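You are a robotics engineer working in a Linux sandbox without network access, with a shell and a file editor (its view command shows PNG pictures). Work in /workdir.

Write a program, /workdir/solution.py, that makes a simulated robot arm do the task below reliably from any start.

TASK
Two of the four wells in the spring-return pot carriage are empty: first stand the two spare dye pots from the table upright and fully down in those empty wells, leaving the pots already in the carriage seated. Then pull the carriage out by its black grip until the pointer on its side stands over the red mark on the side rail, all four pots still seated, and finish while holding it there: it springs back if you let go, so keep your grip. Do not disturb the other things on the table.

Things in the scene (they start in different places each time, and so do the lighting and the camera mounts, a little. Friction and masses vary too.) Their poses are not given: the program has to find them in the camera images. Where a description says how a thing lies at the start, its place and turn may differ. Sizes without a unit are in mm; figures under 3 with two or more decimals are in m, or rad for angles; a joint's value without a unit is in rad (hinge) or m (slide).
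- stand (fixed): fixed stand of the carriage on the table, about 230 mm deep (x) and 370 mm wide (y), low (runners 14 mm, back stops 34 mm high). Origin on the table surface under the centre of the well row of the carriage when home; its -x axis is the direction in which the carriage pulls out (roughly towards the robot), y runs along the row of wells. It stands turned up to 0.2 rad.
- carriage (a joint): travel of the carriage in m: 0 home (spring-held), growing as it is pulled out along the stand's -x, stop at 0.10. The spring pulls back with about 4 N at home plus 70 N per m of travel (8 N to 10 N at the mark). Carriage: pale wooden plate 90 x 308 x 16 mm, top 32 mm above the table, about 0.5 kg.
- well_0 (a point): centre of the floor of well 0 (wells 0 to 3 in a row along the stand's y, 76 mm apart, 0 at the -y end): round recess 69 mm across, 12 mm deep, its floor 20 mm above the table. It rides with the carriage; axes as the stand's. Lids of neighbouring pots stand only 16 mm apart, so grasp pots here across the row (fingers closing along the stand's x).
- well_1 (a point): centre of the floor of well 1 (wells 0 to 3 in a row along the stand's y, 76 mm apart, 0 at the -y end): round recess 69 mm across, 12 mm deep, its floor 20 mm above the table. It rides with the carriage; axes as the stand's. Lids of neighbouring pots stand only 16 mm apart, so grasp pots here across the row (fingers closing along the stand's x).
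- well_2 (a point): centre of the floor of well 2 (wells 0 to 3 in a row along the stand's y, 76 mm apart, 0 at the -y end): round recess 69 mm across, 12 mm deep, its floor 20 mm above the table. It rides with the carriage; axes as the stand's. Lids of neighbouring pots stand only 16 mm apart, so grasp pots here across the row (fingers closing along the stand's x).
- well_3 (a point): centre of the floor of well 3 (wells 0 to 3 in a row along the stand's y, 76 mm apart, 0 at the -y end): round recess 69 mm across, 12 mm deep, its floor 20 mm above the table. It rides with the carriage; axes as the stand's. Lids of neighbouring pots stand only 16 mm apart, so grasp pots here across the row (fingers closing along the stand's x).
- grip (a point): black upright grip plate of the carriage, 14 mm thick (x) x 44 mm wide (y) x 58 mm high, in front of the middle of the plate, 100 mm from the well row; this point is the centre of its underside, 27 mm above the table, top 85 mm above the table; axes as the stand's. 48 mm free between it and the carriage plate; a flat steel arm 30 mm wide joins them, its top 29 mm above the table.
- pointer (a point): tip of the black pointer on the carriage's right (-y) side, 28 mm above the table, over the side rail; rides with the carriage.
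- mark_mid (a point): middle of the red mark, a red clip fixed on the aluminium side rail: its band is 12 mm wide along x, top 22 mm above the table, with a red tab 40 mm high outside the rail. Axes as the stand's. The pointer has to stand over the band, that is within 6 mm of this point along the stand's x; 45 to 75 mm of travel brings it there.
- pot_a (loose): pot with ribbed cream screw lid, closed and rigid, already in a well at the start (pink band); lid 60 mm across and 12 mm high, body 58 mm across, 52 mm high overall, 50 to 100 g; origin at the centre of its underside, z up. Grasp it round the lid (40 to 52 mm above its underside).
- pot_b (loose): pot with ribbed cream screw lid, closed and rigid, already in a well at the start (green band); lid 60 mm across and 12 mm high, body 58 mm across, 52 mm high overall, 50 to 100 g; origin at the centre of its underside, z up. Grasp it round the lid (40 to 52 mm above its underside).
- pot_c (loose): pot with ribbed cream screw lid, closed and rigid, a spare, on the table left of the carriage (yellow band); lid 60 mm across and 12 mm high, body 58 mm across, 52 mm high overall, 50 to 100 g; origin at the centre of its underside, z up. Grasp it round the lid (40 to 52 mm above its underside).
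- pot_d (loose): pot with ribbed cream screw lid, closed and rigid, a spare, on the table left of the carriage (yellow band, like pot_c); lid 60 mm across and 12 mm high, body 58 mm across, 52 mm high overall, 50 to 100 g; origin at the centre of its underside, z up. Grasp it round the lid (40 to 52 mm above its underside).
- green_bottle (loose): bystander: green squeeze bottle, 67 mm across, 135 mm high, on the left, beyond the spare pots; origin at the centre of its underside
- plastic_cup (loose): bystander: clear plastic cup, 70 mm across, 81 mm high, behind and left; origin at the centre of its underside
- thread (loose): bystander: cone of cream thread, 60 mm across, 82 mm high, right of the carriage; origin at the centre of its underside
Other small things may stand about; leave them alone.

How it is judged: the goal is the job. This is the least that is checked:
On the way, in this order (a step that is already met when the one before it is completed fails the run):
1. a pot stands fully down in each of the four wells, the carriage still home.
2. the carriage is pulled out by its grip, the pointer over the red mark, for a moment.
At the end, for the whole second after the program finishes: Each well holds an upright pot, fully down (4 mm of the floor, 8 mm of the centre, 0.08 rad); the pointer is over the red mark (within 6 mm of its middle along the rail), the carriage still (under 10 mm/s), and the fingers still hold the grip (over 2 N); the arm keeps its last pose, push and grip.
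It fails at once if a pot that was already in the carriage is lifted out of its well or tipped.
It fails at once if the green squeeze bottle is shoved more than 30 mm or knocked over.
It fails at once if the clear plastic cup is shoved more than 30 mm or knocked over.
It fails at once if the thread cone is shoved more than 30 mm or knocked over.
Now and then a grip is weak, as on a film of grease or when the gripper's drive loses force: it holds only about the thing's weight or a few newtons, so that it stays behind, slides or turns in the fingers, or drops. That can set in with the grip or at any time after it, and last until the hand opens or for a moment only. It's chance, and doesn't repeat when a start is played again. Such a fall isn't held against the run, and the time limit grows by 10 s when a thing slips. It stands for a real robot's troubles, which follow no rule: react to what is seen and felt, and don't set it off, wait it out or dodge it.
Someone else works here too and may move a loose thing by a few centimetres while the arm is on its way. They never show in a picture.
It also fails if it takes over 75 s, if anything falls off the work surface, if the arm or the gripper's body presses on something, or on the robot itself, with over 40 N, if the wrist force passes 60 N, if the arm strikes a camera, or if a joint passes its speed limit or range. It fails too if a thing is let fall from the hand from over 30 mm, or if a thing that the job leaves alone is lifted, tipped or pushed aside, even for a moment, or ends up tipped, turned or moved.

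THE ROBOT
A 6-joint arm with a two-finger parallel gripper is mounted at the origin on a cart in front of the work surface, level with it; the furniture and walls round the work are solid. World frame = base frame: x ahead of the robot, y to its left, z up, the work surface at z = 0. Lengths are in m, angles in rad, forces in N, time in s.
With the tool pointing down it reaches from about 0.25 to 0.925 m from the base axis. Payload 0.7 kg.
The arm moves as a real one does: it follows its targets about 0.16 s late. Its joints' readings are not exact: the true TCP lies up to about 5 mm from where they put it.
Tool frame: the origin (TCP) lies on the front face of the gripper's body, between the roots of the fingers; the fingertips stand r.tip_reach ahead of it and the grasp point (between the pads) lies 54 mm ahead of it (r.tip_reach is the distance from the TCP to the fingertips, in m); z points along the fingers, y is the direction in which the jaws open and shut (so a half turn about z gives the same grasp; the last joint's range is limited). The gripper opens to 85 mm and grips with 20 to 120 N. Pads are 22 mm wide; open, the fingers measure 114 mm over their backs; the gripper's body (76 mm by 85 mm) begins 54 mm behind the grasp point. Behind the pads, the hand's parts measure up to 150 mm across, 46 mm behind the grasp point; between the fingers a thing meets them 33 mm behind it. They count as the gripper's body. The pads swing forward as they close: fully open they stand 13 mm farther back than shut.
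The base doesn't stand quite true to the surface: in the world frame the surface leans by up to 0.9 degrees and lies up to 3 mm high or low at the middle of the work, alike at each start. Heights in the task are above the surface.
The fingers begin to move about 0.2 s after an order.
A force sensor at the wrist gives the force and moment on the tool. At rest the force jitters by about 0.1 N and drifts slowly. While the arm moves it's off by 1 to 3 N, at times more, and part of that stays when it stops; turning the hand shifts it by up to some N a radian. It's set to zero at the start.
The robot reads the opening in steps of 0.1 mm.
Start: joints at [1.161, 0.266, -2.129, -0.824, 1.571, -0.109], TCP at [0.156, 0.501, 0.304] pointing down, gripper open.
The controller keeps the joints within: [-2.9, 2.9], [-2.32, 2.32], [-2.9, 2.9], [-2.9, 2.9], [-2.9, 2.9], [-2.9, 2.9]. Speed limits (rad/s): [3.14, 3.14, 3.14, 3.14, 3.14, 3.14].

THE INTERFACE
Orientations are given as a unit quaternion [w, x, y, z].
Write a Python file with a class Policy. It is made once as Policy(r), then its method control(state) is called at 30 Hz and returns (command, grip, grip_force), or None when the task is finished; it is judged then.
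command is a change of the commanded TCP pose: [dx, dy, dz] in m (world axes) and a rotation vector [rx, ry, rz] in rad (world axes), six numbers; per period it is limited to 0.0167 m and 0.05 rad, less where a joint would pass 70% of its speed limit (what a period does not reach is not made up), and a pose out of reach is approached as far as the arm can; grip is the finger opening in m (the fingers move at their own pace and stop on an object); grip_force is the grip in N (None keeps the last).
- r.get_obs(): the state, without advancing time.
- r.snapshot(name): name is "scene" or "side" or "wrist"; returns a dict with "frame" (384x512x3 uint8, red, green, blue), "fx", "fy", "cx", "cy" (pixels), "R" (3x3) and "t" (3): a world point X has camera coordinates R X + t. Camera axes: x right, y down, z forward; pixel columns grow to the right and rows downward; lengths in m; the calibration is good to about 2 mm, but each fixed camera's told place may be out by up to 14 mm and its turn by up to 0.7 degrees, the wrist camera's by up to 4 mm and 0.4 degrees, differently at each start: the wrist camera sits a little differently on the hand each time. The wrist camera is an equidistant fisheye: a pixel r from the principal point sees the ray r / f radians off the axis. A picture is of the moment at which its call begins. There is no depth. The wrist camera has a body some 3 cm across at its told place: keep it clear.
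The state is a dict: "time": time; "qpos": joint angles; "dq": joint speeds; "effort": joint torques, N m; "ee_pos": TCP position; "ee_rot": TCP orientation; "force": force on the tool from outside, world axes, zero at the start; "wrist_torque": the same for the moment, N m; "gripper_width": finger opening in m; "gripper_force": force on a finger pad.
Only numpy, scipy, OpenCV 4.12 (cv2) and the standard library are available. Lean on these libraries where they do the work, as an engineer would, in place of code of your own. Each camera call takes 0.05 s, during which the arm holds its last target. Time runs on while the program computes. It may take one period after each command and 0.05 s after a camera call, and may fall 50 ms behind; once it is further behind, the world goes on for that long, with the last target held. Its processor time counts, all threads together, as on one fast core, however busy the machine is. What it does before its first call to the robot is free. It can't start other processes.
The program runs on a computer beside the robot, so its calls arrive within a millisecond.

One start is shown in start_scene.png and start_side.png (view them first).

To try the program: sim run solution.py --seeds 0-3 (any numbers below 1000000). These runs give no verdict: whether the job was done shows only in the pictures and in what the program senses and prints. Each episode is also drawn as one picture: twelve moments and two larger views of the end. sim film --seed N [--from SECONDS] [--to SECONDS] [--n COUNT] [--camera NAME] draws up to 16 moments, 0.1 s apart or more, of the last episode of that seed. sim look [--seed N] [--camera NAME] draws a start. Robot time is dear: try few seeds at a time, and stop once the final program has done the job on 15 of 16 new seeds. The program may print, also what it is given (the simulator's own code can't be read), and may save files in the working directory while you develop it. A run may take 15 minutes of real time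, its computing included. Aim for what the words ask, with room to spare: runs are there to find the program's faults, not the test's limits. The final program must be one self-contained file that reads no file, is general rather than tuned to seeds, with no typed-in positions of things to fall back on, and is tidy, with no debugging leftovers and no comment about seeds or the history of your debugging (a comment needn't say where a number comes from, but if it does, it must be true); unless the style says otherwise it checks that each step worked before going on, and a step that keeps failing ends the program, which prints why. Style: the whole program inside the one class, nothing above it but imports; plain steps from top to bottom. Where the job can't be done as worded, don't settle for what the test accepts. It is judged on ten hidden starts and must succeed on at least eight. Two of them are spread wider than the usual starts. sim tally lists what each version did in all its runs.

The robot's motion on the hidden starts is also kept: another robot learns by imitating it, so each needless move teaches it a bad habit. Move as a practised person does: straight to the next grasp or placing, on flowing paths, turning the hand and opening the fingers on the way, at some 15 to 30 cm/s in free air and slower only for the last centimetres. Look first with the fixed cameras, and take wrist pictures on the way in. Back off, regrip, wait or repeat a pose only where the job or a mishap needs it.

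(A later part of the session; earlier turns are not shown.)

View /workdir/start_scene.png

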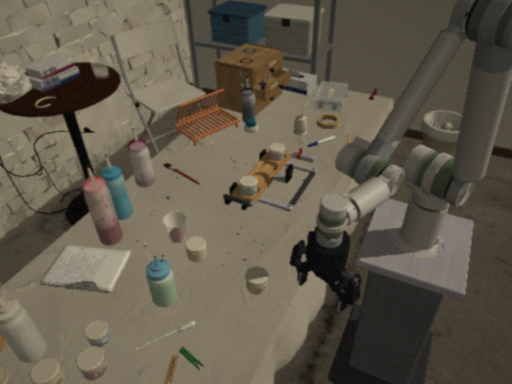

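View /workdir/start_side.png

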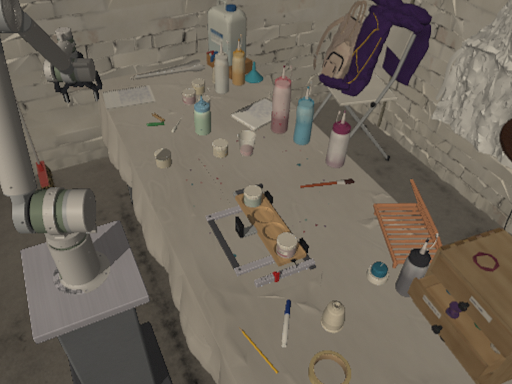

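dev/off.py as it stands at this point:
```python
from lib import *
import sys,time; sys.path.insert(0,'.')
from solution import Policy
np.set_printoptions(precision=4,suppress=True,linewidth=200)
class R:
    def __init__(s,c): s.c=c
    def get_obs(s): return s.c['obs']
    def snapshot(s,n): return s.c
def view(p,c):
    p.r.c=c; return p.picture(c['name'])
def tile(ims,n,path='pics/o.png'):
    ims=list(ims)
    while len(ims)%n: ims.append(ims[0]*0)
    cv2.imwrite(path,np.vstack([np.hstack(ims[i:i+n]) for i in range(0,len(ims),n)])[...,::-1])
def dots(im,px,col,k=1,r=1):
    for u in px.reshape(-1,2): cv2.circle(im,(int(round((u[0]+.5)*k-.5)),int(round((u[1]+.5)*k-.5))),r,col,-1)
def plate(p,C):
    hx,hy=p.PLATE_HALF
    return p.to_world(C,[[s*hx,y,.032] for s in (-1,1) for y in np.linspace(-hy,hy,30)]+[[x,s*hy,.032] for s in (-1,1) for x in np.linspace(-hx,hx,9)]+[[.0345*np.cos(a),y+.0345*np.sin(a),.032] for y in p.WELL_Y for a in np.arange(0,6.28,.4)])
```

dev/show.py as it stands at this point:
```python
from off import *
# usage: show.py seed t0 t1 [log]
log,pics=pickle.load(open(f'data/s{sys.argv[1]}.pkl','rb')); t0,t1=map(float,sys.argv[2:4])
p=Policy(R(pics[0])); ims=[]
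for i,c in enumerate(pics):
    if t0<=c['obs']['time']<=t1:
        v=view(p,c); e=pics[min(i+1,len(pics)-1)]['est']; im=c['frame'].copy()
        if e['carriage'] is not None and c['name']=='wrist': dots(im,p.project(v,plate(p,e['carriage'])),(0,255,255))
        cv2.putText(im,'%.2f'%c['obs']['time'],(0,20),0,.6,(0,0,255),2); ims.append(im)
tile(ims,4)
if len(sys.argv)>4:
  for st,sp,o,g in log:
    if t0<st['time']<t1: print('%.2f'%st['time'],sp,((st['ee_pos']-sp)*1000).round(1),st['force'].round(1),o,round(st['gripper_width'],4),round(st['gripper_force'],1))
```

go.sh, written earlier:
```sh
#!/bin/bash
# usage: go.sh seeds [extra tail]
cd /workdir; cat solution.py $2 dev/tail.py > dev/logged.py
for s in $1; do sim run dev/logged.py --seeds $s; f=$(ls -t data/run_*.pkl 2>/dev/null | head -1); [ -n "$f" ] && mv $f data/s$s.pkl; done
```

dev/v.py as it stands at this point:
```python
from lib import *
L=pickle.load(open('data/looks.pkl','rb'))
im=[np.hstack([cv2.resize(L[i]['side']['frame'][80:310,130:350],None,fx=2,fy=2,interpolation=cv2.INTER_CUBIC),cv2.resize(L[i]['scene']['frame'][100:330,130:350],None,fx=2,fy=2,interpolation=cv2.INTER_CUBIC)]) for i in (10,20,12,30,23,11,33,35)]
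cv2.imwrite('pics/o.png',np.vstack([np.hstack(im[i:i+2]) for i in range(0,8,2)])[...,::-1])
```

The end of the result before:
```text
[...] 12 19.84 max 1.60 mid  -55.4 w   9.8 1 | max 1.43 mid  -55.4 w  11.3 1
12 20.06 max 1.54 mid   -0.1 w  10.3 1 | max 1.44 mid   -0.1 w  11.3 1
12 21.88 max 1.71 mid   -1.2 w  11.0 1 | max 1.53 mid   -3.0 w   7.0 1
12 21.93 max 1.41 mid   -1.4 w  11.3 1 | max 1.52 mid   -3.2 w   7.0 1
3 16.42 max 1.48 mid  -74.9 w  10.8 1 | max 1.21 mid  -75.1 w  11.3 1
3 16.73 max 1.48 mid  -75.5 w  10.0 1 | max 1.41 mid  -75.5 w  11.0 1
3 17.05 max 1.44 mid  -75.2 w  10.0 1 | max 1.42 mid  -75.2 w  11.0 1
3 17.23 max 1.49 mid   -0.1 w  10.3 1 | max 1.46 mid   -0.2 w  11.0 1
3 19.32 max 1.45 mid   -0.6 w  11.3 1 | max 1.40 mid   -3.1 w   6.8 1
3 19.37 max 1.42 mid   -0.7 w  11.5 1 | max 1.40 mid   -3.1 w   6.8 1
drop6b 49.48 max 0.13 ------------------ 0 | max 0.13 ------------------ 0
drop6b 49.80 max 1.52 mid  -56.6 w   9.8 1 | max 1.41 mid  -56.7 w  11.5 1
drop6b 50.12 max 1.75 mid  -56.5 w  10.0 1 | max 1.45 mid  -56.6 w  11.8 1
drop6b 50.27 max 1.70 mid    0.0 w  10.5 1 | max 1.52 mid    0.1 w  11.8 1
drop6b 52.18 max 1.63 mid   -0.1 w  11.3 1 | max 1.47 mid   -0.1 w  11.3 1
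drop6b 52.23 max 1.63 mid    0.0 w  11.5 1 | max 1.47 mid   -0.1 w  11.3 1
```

```bash
cd /workdir && cat > dev/t22.py <<'EOF'
from off import *
for name in '103 26 37 23 24 14 11 5 2 1 20 12 3 7 drop6b'.split():
  log,pics=pickle.load(open(f'data/s{name}.pkl','rb')); p=Policy(R(pics[0])); p.filled={0,1,2,3}
  c=pics[-2]; v=view(p,c); C=c['est']['carriage']
  l,pl=p.find_plate_edges(v,C,.012); fr=l[:,0]==-.045; m=p.misses(C,l[fr],pl[fr])*1000
  pts=p.to_world(C,p.grid(np.array([-.04]),np.array([-.148,-.14,-.085,-.076,-.07]),.032)); w=p.sample(v,v['wood'],pts)[0]-np.median(v['wood'][:200])
  v0,v1=view(p,pics[0]),view(p,pics[1]); q=Policy(R(pics[0])); it=iter([v0,v1]); q.picture=lambda n: next(it)
  q.survey(); sc=sorted(round(float(q.shape_map([v0,v1], q.seat(k) + q.square(0.012, 0.003), q.POT).max()),2) for k in range(4))
  sp=[round(float(q.shape_map([v0,v1], s + q.square(0.012, 0.003), q.POT).max()),2) for s in q.spares]
  print(name,'front',fr.sum(),'within1mm',(abs(m)<1).sum(),'wood',w.round(2),'wells',sc,'spares',sp)
EOF
python3 dev/t22.py
```

```text
103 front 34 within1mm 27 wood [0.33 0.33 0.35 0.35 0.35] wells [0.15, 0.16, 0.65, 0.66] spares [0.8, 0.78]
26 front 34 within1mm 24 wood [0.37 0.37 0.37 0.37 0.37] wells [0.2, 0.24, 0.64, 0.66] spares [0.84, 0.83]
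37 front 33 within1mm 23 wood [0.42 0.43 0.42 0.43 0.42] wells [0.15, 0.18, 0.56, 0.65] spares [0.86, 0.85]
23 front 34 within1mm 23 wood [0.34 0.33 0.31 0.31 0.32] wells [0.22, 0.23, 0.65, 0.66] spares [0.76, 0.61]
24 front 29 within1mm 23 wood [0.31 0.32 0.32 0.32 0.31] wells [0.17, 0.21, 0.46, 0.58] spares [0.84, 0.81]
14 front 33 within1mm 23 wood [0.29 0.29 0.3  0.31 0.3 ] wells [0.21, 0.26, 0.62, 0.64] spares [0.86, 0.85]
11 front 32 within1mm 23 wood [0.35 0.35 0.36 0.34 0.36] wells [0.16, 0.18, 0.51, 0.52] spares [0.66, 0.63]
5 front 31 within1mm 22 wood [0.35 0.35 0.35 0.36 0.36] wells [0.2, 0.21, 0.61, 0.63] spares [0.8, 0.8]
2 front 34 within1mm 23 wood [0.33 0.33 0.33 0.33 0.34] wells [0.22, 0.31, 0.64, 0.7] spares [0.8, 0.78]
1 front 32 within1mm 23 wood [0.31 0.3  0.34 0.34 0.32] wells [0.2, 0.24, 0.66, 0.67] spares [0.86, 0.87]
20 front 33 within1mm 23 wood [0.31 0.3  0.32 0.31 0.3 ] wells [0.14, 0.18, 0.55, 0.56] spares [0.72, 0.7]
12 front 33 within1mm 22 wood [0.37 0.36 0.35 0.35 0.35] wells [0.15, 0.24, 0.68, 0.69] spares [0.82, 0.78]
3 front 33 within1mm 23 wood [0.27 0.27 0.29 0.29 0.29] wells [0.14, 0.17, 0.69, 0.71] spares [0.86, 0.85]
7 front 32 within1mm 23 wood [0.4  0.4  0.4  0.39 0.39] wells [0.18, 0.2, 0.68, 0.74] spares [0.83, 0.83]
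drop6b front 34 within1mm 25 wood [0.33 0.32 0.34 0.34 0.34] wells [0.23, 0.24, 0.66, 0.67] spares [0.88, 0.88]
```

```bash
cd /workdir && awk 'length>120{print NR": "length}' solution.py; md5sum solution.py && sim run solution.py --seeds 104-107
```

```text
e01075d560489eccd4af6d1aa61937ae  solution.py
seed 104: ran (20.36 s, 0.66 s of it while the program computed)
  peaks (forces smoothed over 0.04 s; joint_speed as a share of its limit): {'wrist_N': 19.41, 'joint_speed': 0.31}
seed 105: ran (19.54 s, 0.59 s of it while the program computed)
  peaks (forces smoothed over 0.04 s; joint_speed as a share of its limit): {'wrist_N': 24.91, 'joint_speed': 0.37}; upsets: ['pot_c was moved 29 mm at 3.4 s']
seed 106: ran (20.29 s, 0.62 s of it while the program computed)
  peaks (forces smoothed over 0.04 s; joint_speed as a share of its limit): {'wrist_N': 11.16, 'joint_speed': 0.37}
seed 107: ran (19.68 s, 0.63 s of it while the program computed)
  peaks (forces smoothed over 0.04 s; joint_speed as a share of its limit): {'wrist_N': 17.85, 'joint_speed': 0.35}
seed 104 drawn, picture: /workdir/pics/film_39_104.png
seed 105 drawn, picture: /workdir/pics/film_39_105.png
seed 106 drawn, picture: /workdir/pics/film_39_106.png
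seed 107 drawn, picture: /workdir/pics/film_39_107.png
4 run
```

```bash
cd /workdir && cat > dev/ends.py <<'EOF'
import cv2,sys,glob,numpy as np,os
rows=[]
for s in sys.argv[1:]:
    f=max(glob.glob(f'pics/film_*_{s}.png'),key=os.path.getmtime); im=cv2.imread(f)
    w=cv2.resize(im[725:1025,60:360],None,fx=1.6,fy=1.6,interpolation=cv2.INTER_CUBIC)
    side=im[675:,600:]; b=side.astype(int); red=(b[...,2]>2*b[...,1])&(b[...,2]>110); red[:200]=0; red[:,:200]=0; red[:,430:]=0
    n,l,st,c=cv2.connectedComponentsWithStats(red.astype(np.uint8)); k=1+np.argmin([abs(x-320)+abs(y-300)+(a<15)*999 for (x,y),a in zip(c[1:],st[1:,4])]); x,y=c[k].astype(int)
    z=cv2.resize(side[y-110:y+30,x-80:x+60],(480,480),interpolation=cv2.INTER_CUBIC)
    a=cv2.resize(side,(640,480)); cv2.putText(w,s,(5,30),0,1,(0,0,255),2); rows.append(np.hstack([w,z,a]))
cv2.imwrite('pics/o.png',np.vstack(rows))
EOF
python3 dev/ends.py 104 105 106 107
```

View /workdir/pics/o.png

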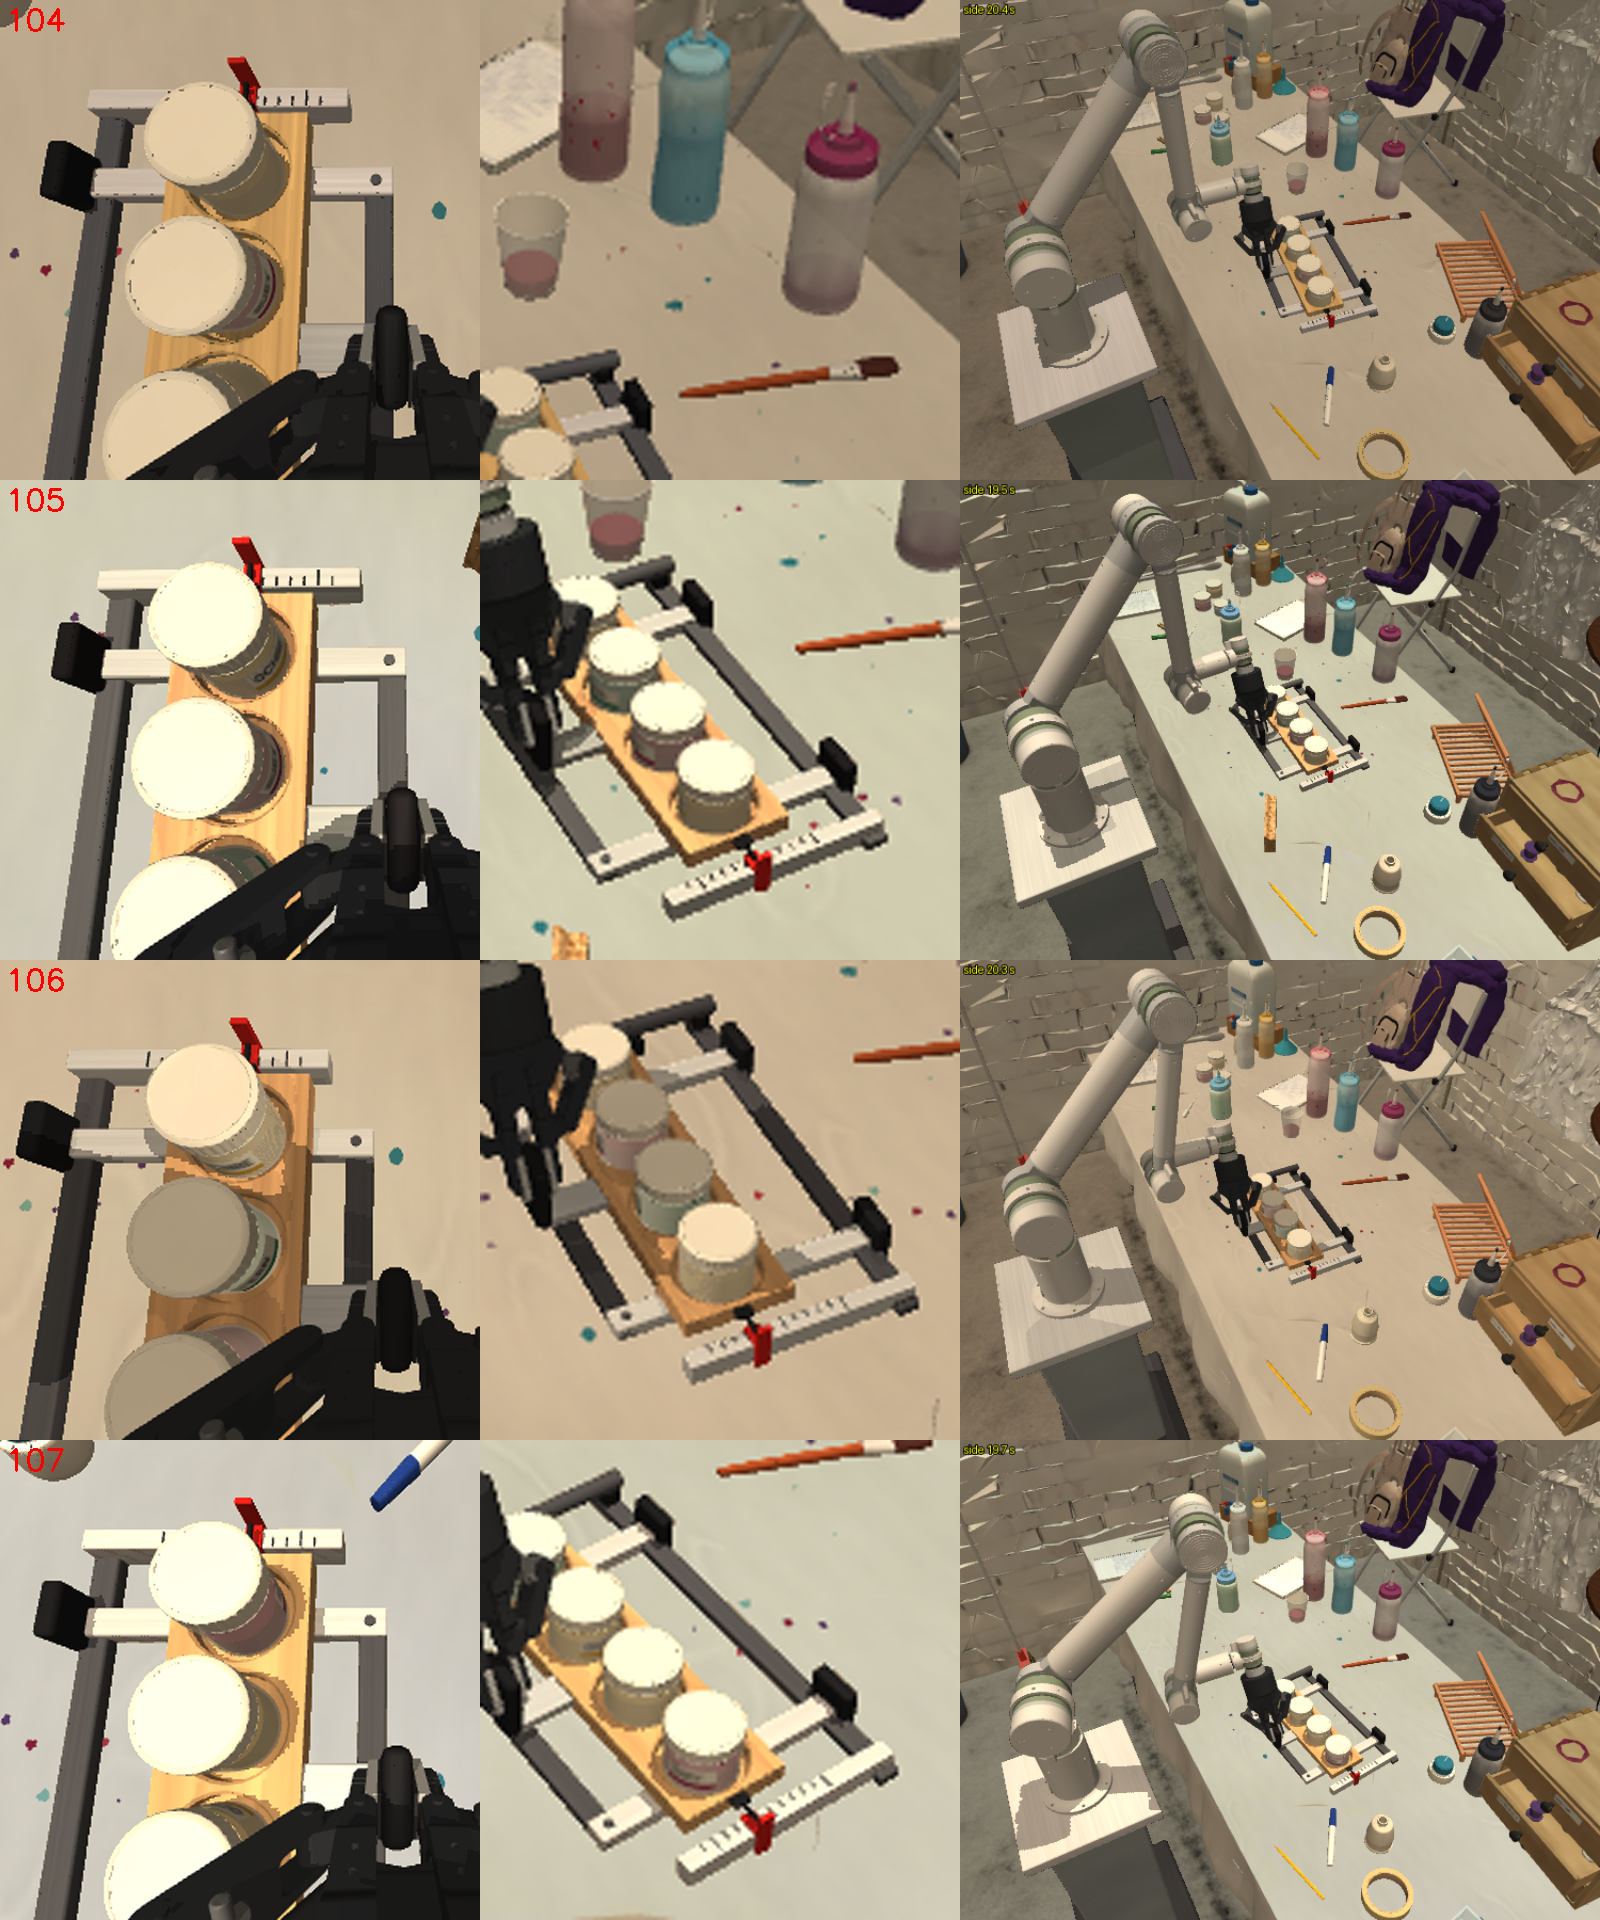

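```bash
cd /workdir && sed -i 's/red\[:200\]=0/red[:235]=0/; s/red\[:,430:\]=0/red[:,400:]=0/' dev/ends.py; sim run solution.py --seeds 108-111 | grep -v drawn; python3 dev/ends.py 108 109 110 111
```

View /workdir/pics/o.png

```text
seed 108: ran (22.77 s, 0.65 s of it while the program computed)
  peaks (forces smoothed over 0.04 s; joint_speed as a share of its limit): {'wrist_N': 18.78, 'joint_speed': 0.33}; upsets: ['pot_c was moved 27 mm at 2.4 s']
seed 109: ran (20.01 s, 0.66 s of it while the program computed)
  peaks (forces smoothed over 0.04 s; joint_speed as a share of its limit): {'wrist_N': 24.71, 'joint_speed': 0.29}
seed 110: ran (20.03 s, 0.68 s of it while the program computed)
  peaks (forces smoothed over 0.04 s; joint_speed as a share of its limit): {'wrist_N': 19.4, 'joint_speed': 0.34}
seed 111: ran (18.77 s, 0.72 s of it while the program computed)
  peaks (forces smoothed over 0.04 s; joint_speed as a share of its limit): {'wrist_N': 22.19, 'joint_speed': 0.29}
4 run
```

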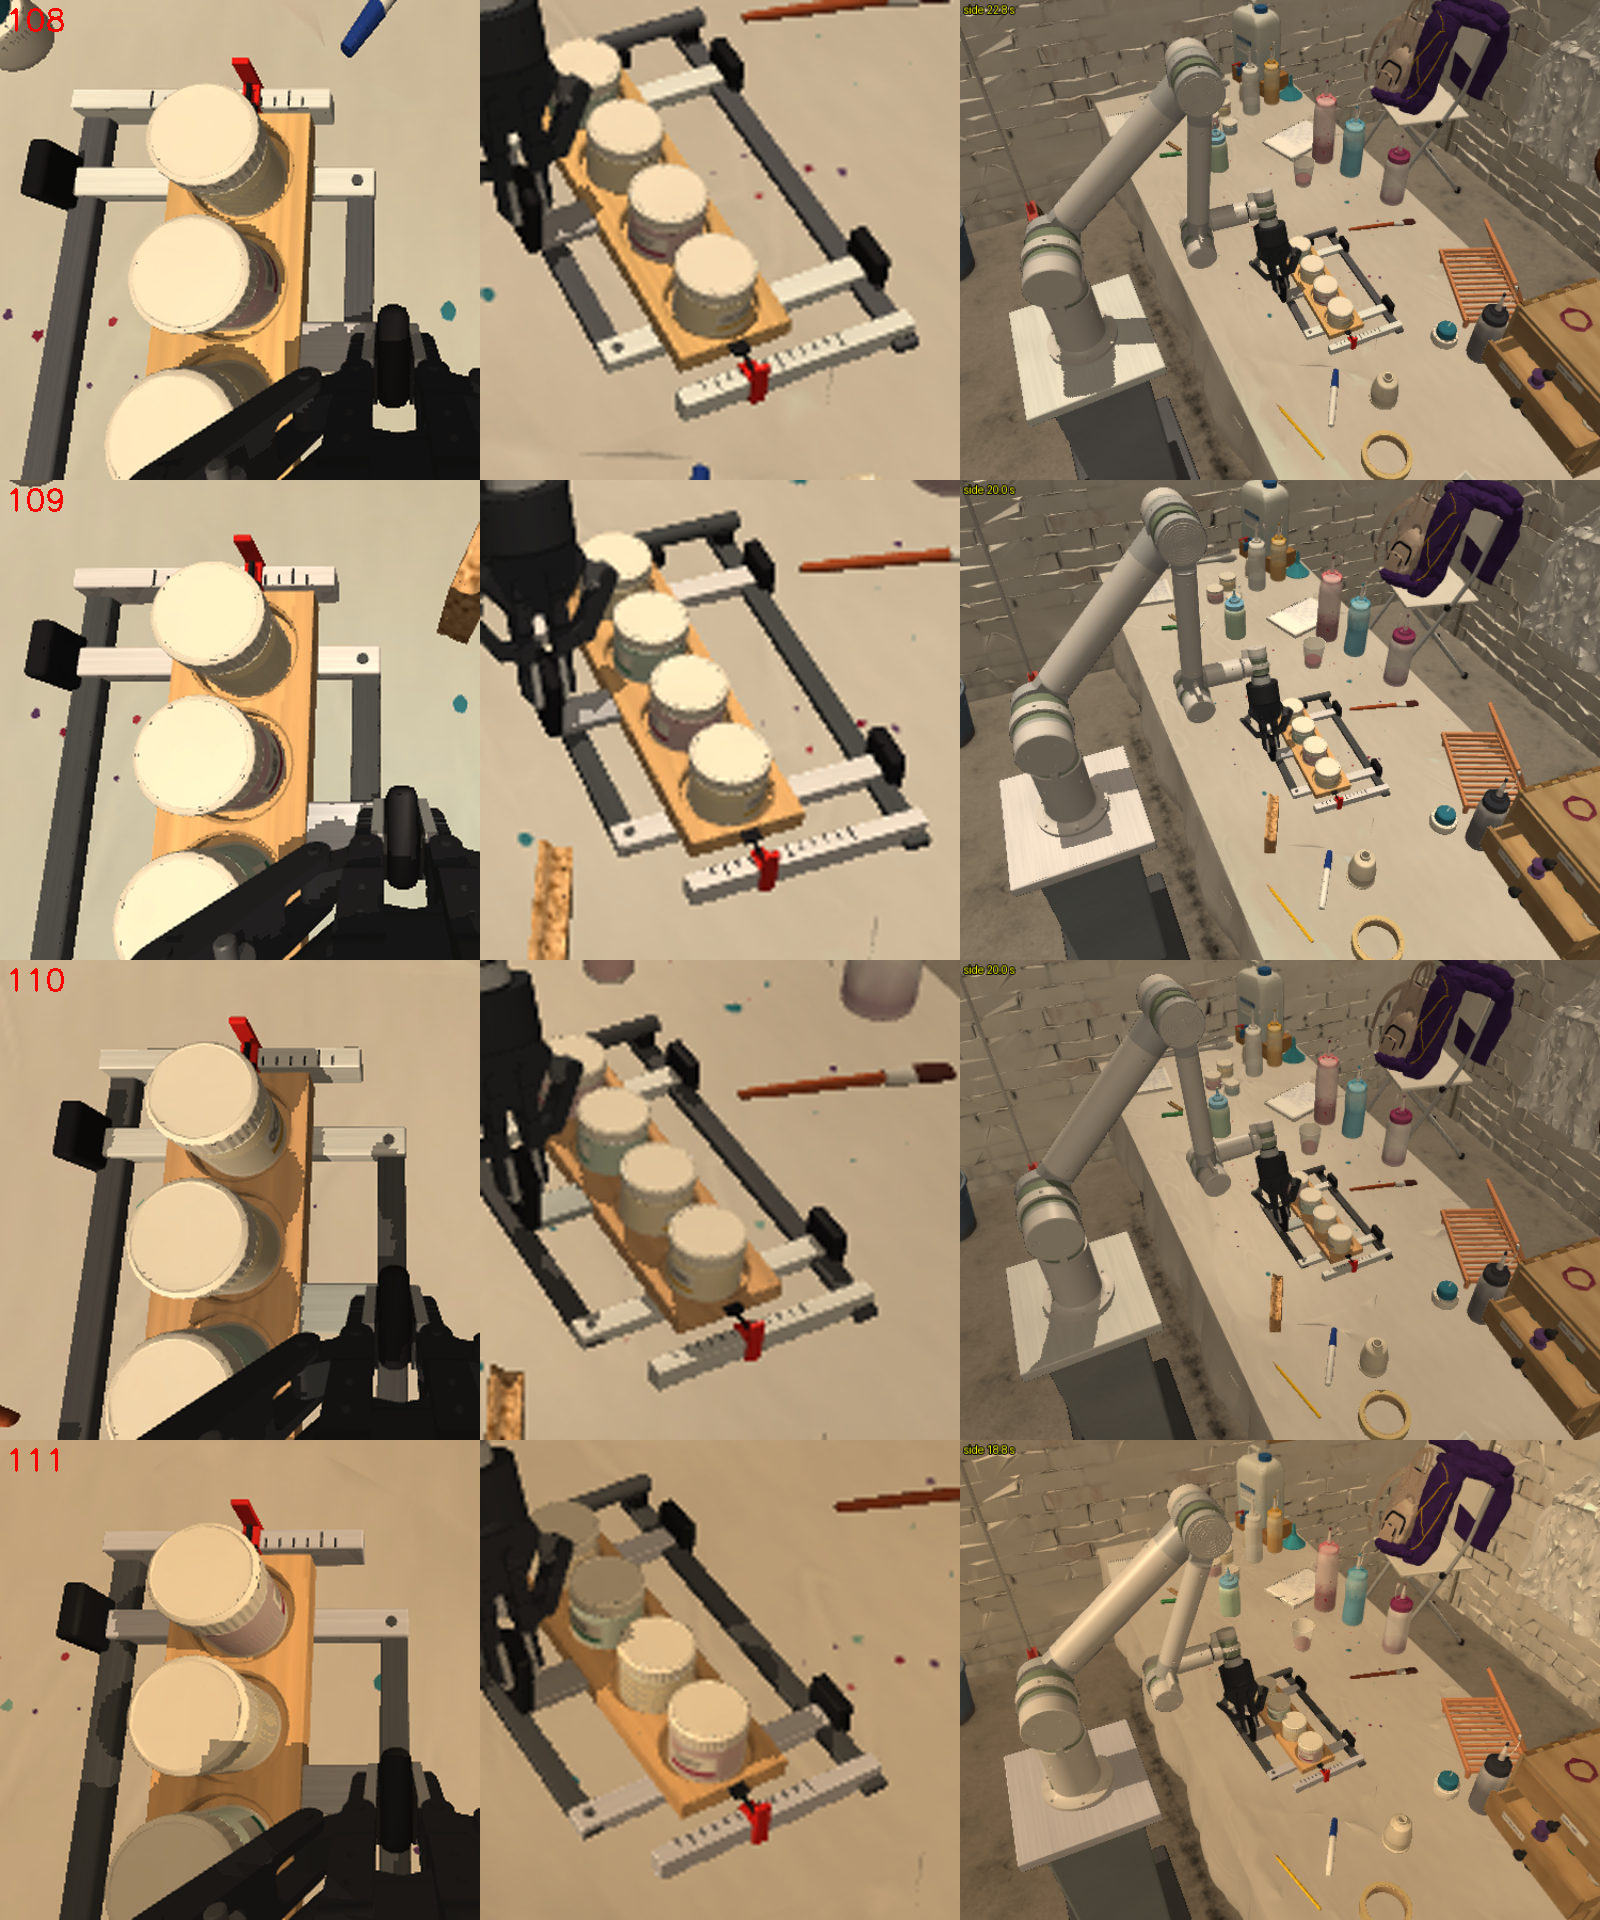

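```bash
cd /workdir && sim run solution.py --seeds 112-115 | grep -v drawn; python3 dev/ends.py 112 113 114 115
```

View /workdir/pics/o.png

```text
seed 112: ran (19.22 s, 0.65 s of it while the program computed)
  peaks (forces smoothed over 0.04 s; joint_speed as a share of its limit): {'wrist_N': 20.72, 'joint_speed': 0.35}
seed 113: ran (19.66 s, 0.69 s of it while the program computed)
  peaks (forces smoothed over 0.04 s; joint_speed as a share of its limit): {'wrist_N': 18.55, 'joint_speed': 0.29}
seed 114: ran (19.8 s, 0.68 s of it while the program computed)
  peaks (forces smoothed over 0.04 s; joint_speed as a share of its limit): {'wrist_N': 19.88, 'joint_speed': 0.34}
seed 115: ran (19.72 s, 0.74 s of it while the program computed)
  peaks (forces smoothed over 0.04 s; joint_speed as a share of its limit): {'wrist_N': 12.96, 'joint_speed': 0.34}
4 run
```

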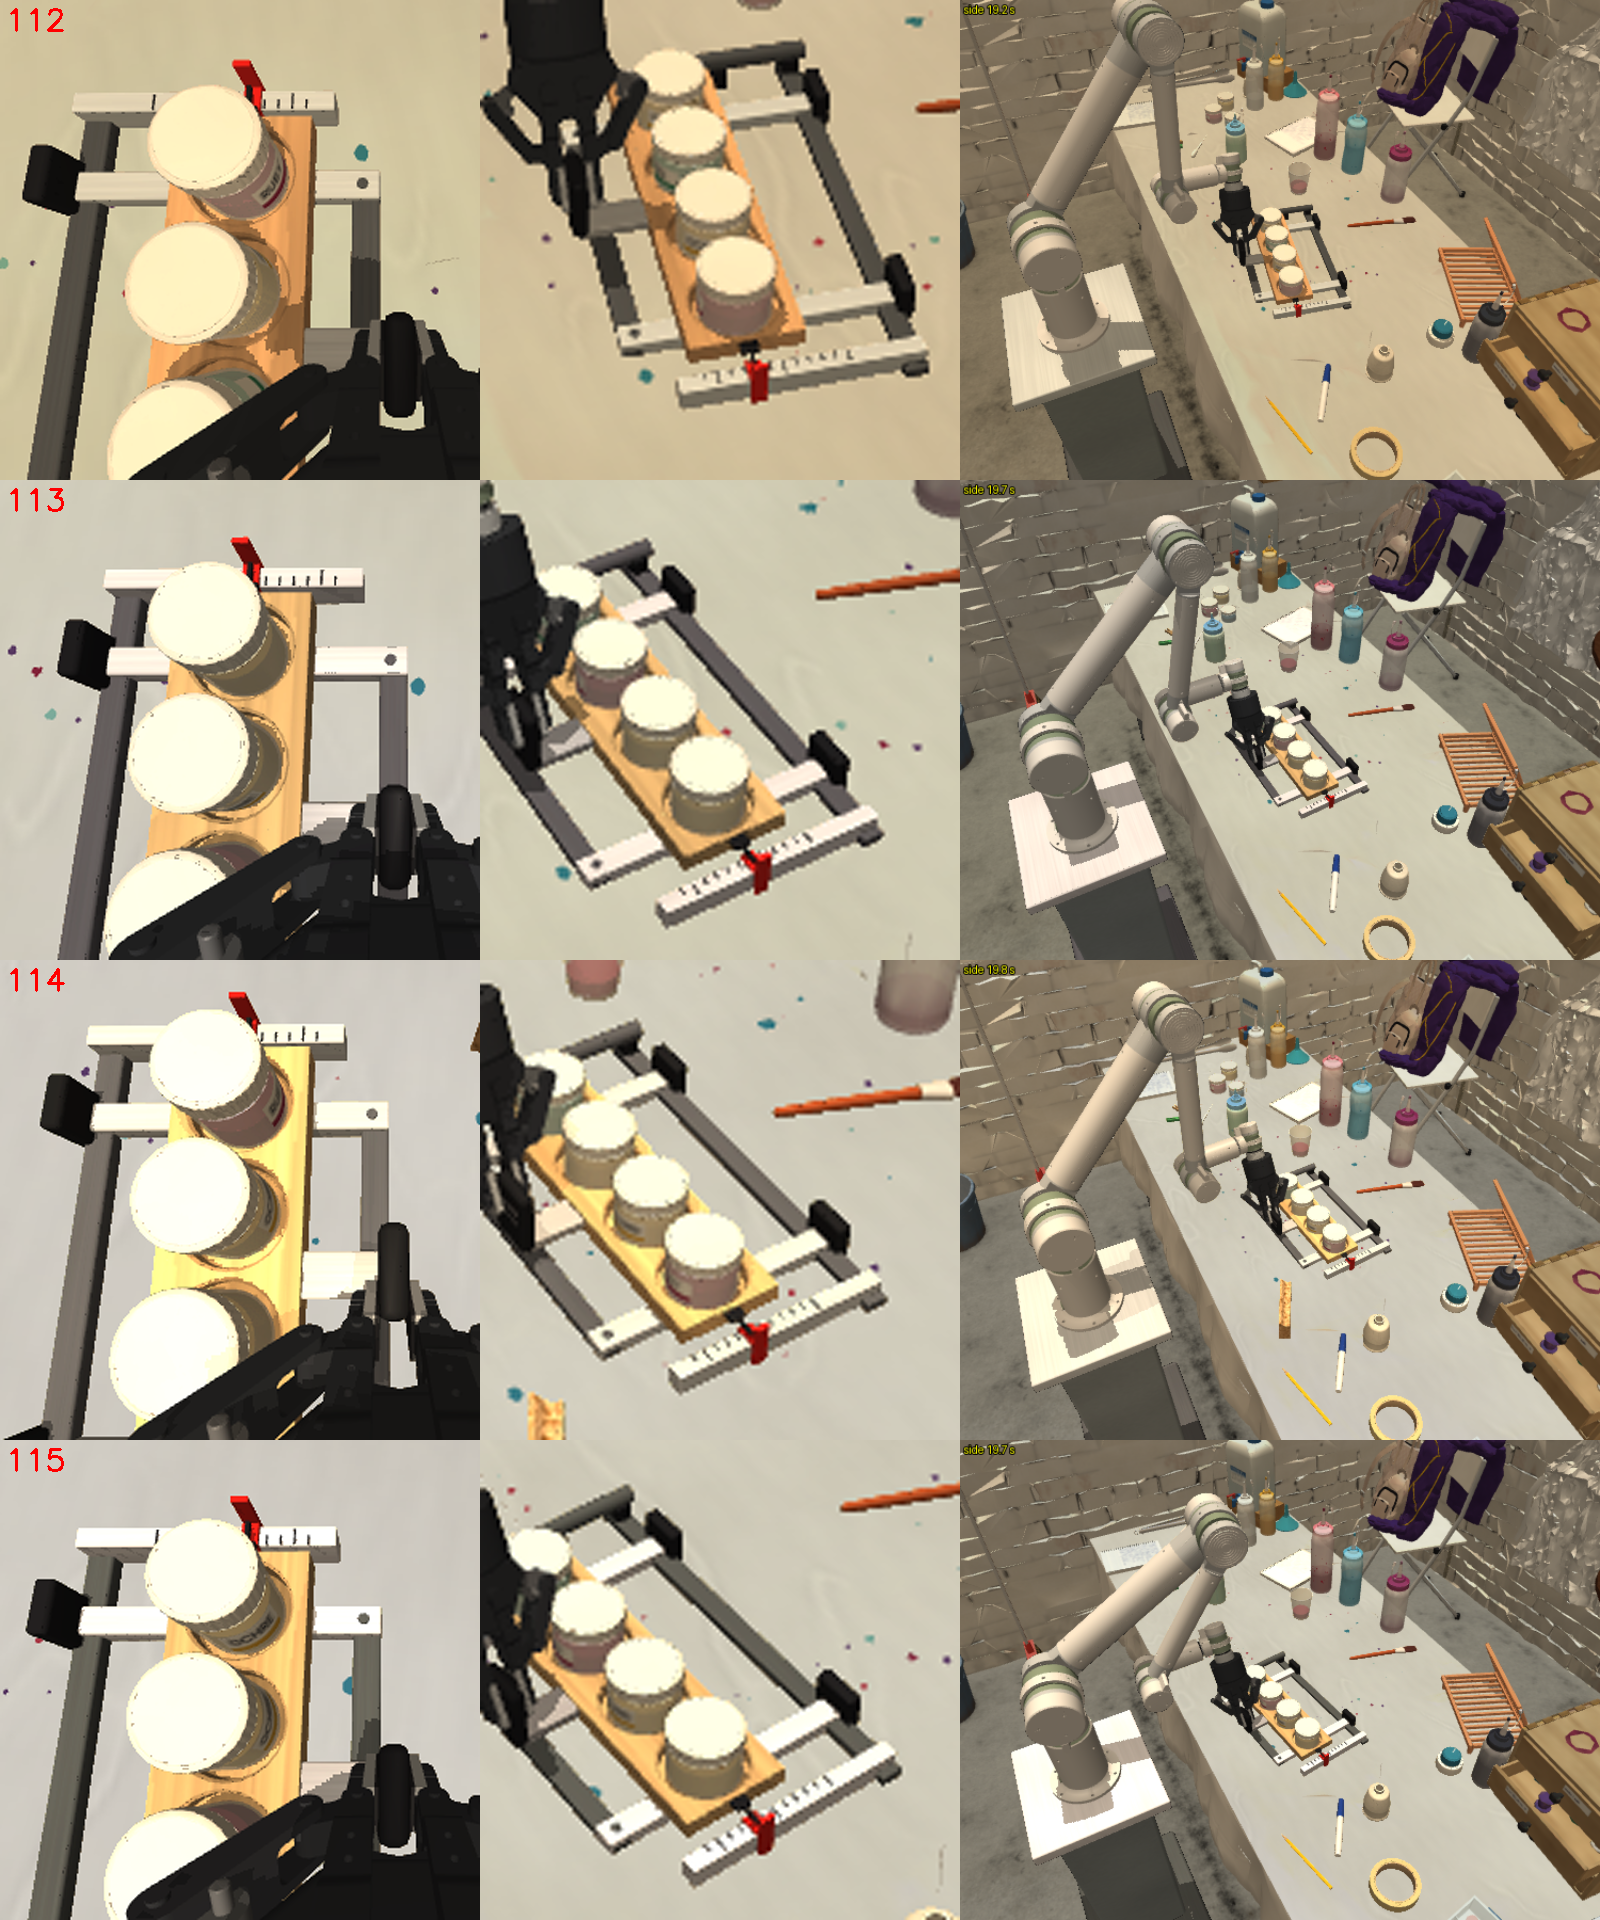

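```bash
cd /workdir && sim film --seed 114 --from 13.5 --to 19.5 --n 16 --camera wrist; dev/go.sh 114 dev/d4.py; python3 dev/show.py 114 12 21; python3 - <<'EOF'
import pickle,numpy as np
np.set_printoptions(precision=4,suppress=True,linewidth=200)
log,pics=pickle.load(open('data/s114.pkl','rb'))
for c in pics[2:]: print('%.2f'%c['obs']['time'],c['est']['carriage'][:3,3],c['obs']['ee_pos'],c['obs']['force'].round(1))
EOF
```

View /workdir/pics/o.png

```text
picture: /workdir/pics/part_1_114.png
seed 114: ran (20.02 s, 0.61 s of it while the program computed)
  peaks (forces smoothed over 0.04 s; joint_speed as a share of its limit): {'wrist_N': 20.33, 'joint_speed': 0.34}
  printed:
    seat 1 8.38 [ 0.6907 -2.8038  3.1973]
    seat 1 8.69 [ 0.7065 -2.1797  2.5317]
    seat 1 8.69 [ 0.7065 -2.1797  2.5317]
    seat 2 14.29 [0.8545 0.1645 1.3794]
    seat 2 14.61 [1.3577 0.1535 1.2801]
    seat 2 14.61 [1.3577 0.1535 1.2801]
    to go 17.14 0.0624
    to go 18.62 -0.0008
seed 114 drawn, picture: /workdir/pics/film_48_114.png
1 run
2.24 [0.64 0.02 0.  ] [0.2446 0.4389 0.245 ] [-1.1 -1.2 -1. ]
2.56 [0.64 0.02 0.  ] [0.2763 0.4131 0.2224] [-1.5 -0.9  0.8]
2.88 [0.64 0.02 0.  ] [0.3061 0.371  0.1995] [-2.4 -0.3 -0.4]
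3.19 [0.64 0.02 0.  ] [0.3262 0.35   0.1847] [-1.  -0.5  0.4]
3.51 [0.64 0.02 0.  ] [0.3354 0.3444 0.1411] [-1.1 -0.2  1. ]
6.06 [0.64 0.02 0.  ] [0.5091 0.1386 0.2013] [-1.1  0.4  0.2]
6.38 [ 0.6388  0.0059 -0.0072] [0.5669 0.0672 0.2003] [-2.3  0.2 -1.5]
6.69 [ 0.6381  0.0047 -0.0052] [0.611  0.003  0.1972] [-2.8 -0.3 -1.2]
7.01 [ 0.6382  0.0047 -0.0051] [ 0.6362 -0.0273  0.1795] [-1.8 -1.1 -0.6]
8.32 [ 0.6383  0.005  -0.0052] [ 0.6422 -0.0324  0.1067] [-1.8  0.1  5.2]
8.64 [ 0.6384  0.0061 -0.0053] [ 0.6421 -0.0324  0.1064] [-1.8 -0.2 -0.1]
9.89 [ 0.6384  0.0061 -0.0053] [0.5752 0.0809 0.1751] [-1.9 -0.2 -0.2]
10.21 [ 0.6384  0.0061 -0.0053] [0.53   0.1573 0.1753] [-1.7  0.5  0.2]
10.53 [ 0.6384  0.0061 -0.0053] [0.4915 0.2189 0.176 ] [-2.7  0.6 -0.4]
10.84 [ 0.6384  0.0061 -0.0053] [0.4736 0.2487 0.1531] [-2.   0.3  0. ]
12.56 [ 0.6384  0.0061 -0.0053] [0.5141 0.197  0.1818] [-2.7  0.6 -1.2]
12.88 [ 0.6386  0.0049 -0.0058] [0.5664 0.1316 0.1838] [-2.   0.5 -0.2]
13.19 [ 0.6385  0.0044 -0.0053] [0.6126 0.0728 0.1847] [-1.5 -0.2 -0.5]
14.24 [ 0.6383  0.0043 -0.0047] [0.636  0.0434 0.1123] [-3.4 -0.2  8.1]
14.56 [ 0.6386  0.0043 -0.0048] [0.6359 0.0434 0.1117] [-1.8 -0.5 -0.3]
14.88 [ 0.6386  0.0043 -0.0048] [0.6347 0.0433 0.1165] [-1.5  0.1 -0.9]
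15.19 [ 0.6387  0.0043 -0.0045] [0.6275 0.0365 0.1684] [-0.5 -0.6  1.1]
15.51 [ 0.6386  0.0042 -0.0046] [0.5747 0.0248 0.1788] [-2.  -0.3 -0.9]
16.09 [ 0.637   0.0223 -0.005 ] [0.5416 0.0246 0.163 ] [-1.8 -0.3  0.4]
16.41 [ 0.637   0.0223 -0.005 ] [0.536  0.0383 0.1323] [-2.4  0.1 -0.4]
16.62 [ 0.637   0.0223 -0.005 ] [0.535  0.0386 0.1134] [-1.9  0.2 -0.8]
18.57 [ 0.5748  0.0188 -0.0039] [0.4725 0.0336 0.113 ] [6.8 5.9 5.4]
18.62 [ 0.5741  0.0187 -0.0039] [0.4724 0.0336 0.113 ] [6.9 5.7 5.2]
18.68 [ 0.5741  0.0187 -0.0039] [0.4724 0.0336 0.113 ] [7.  5.5 5.2]
```

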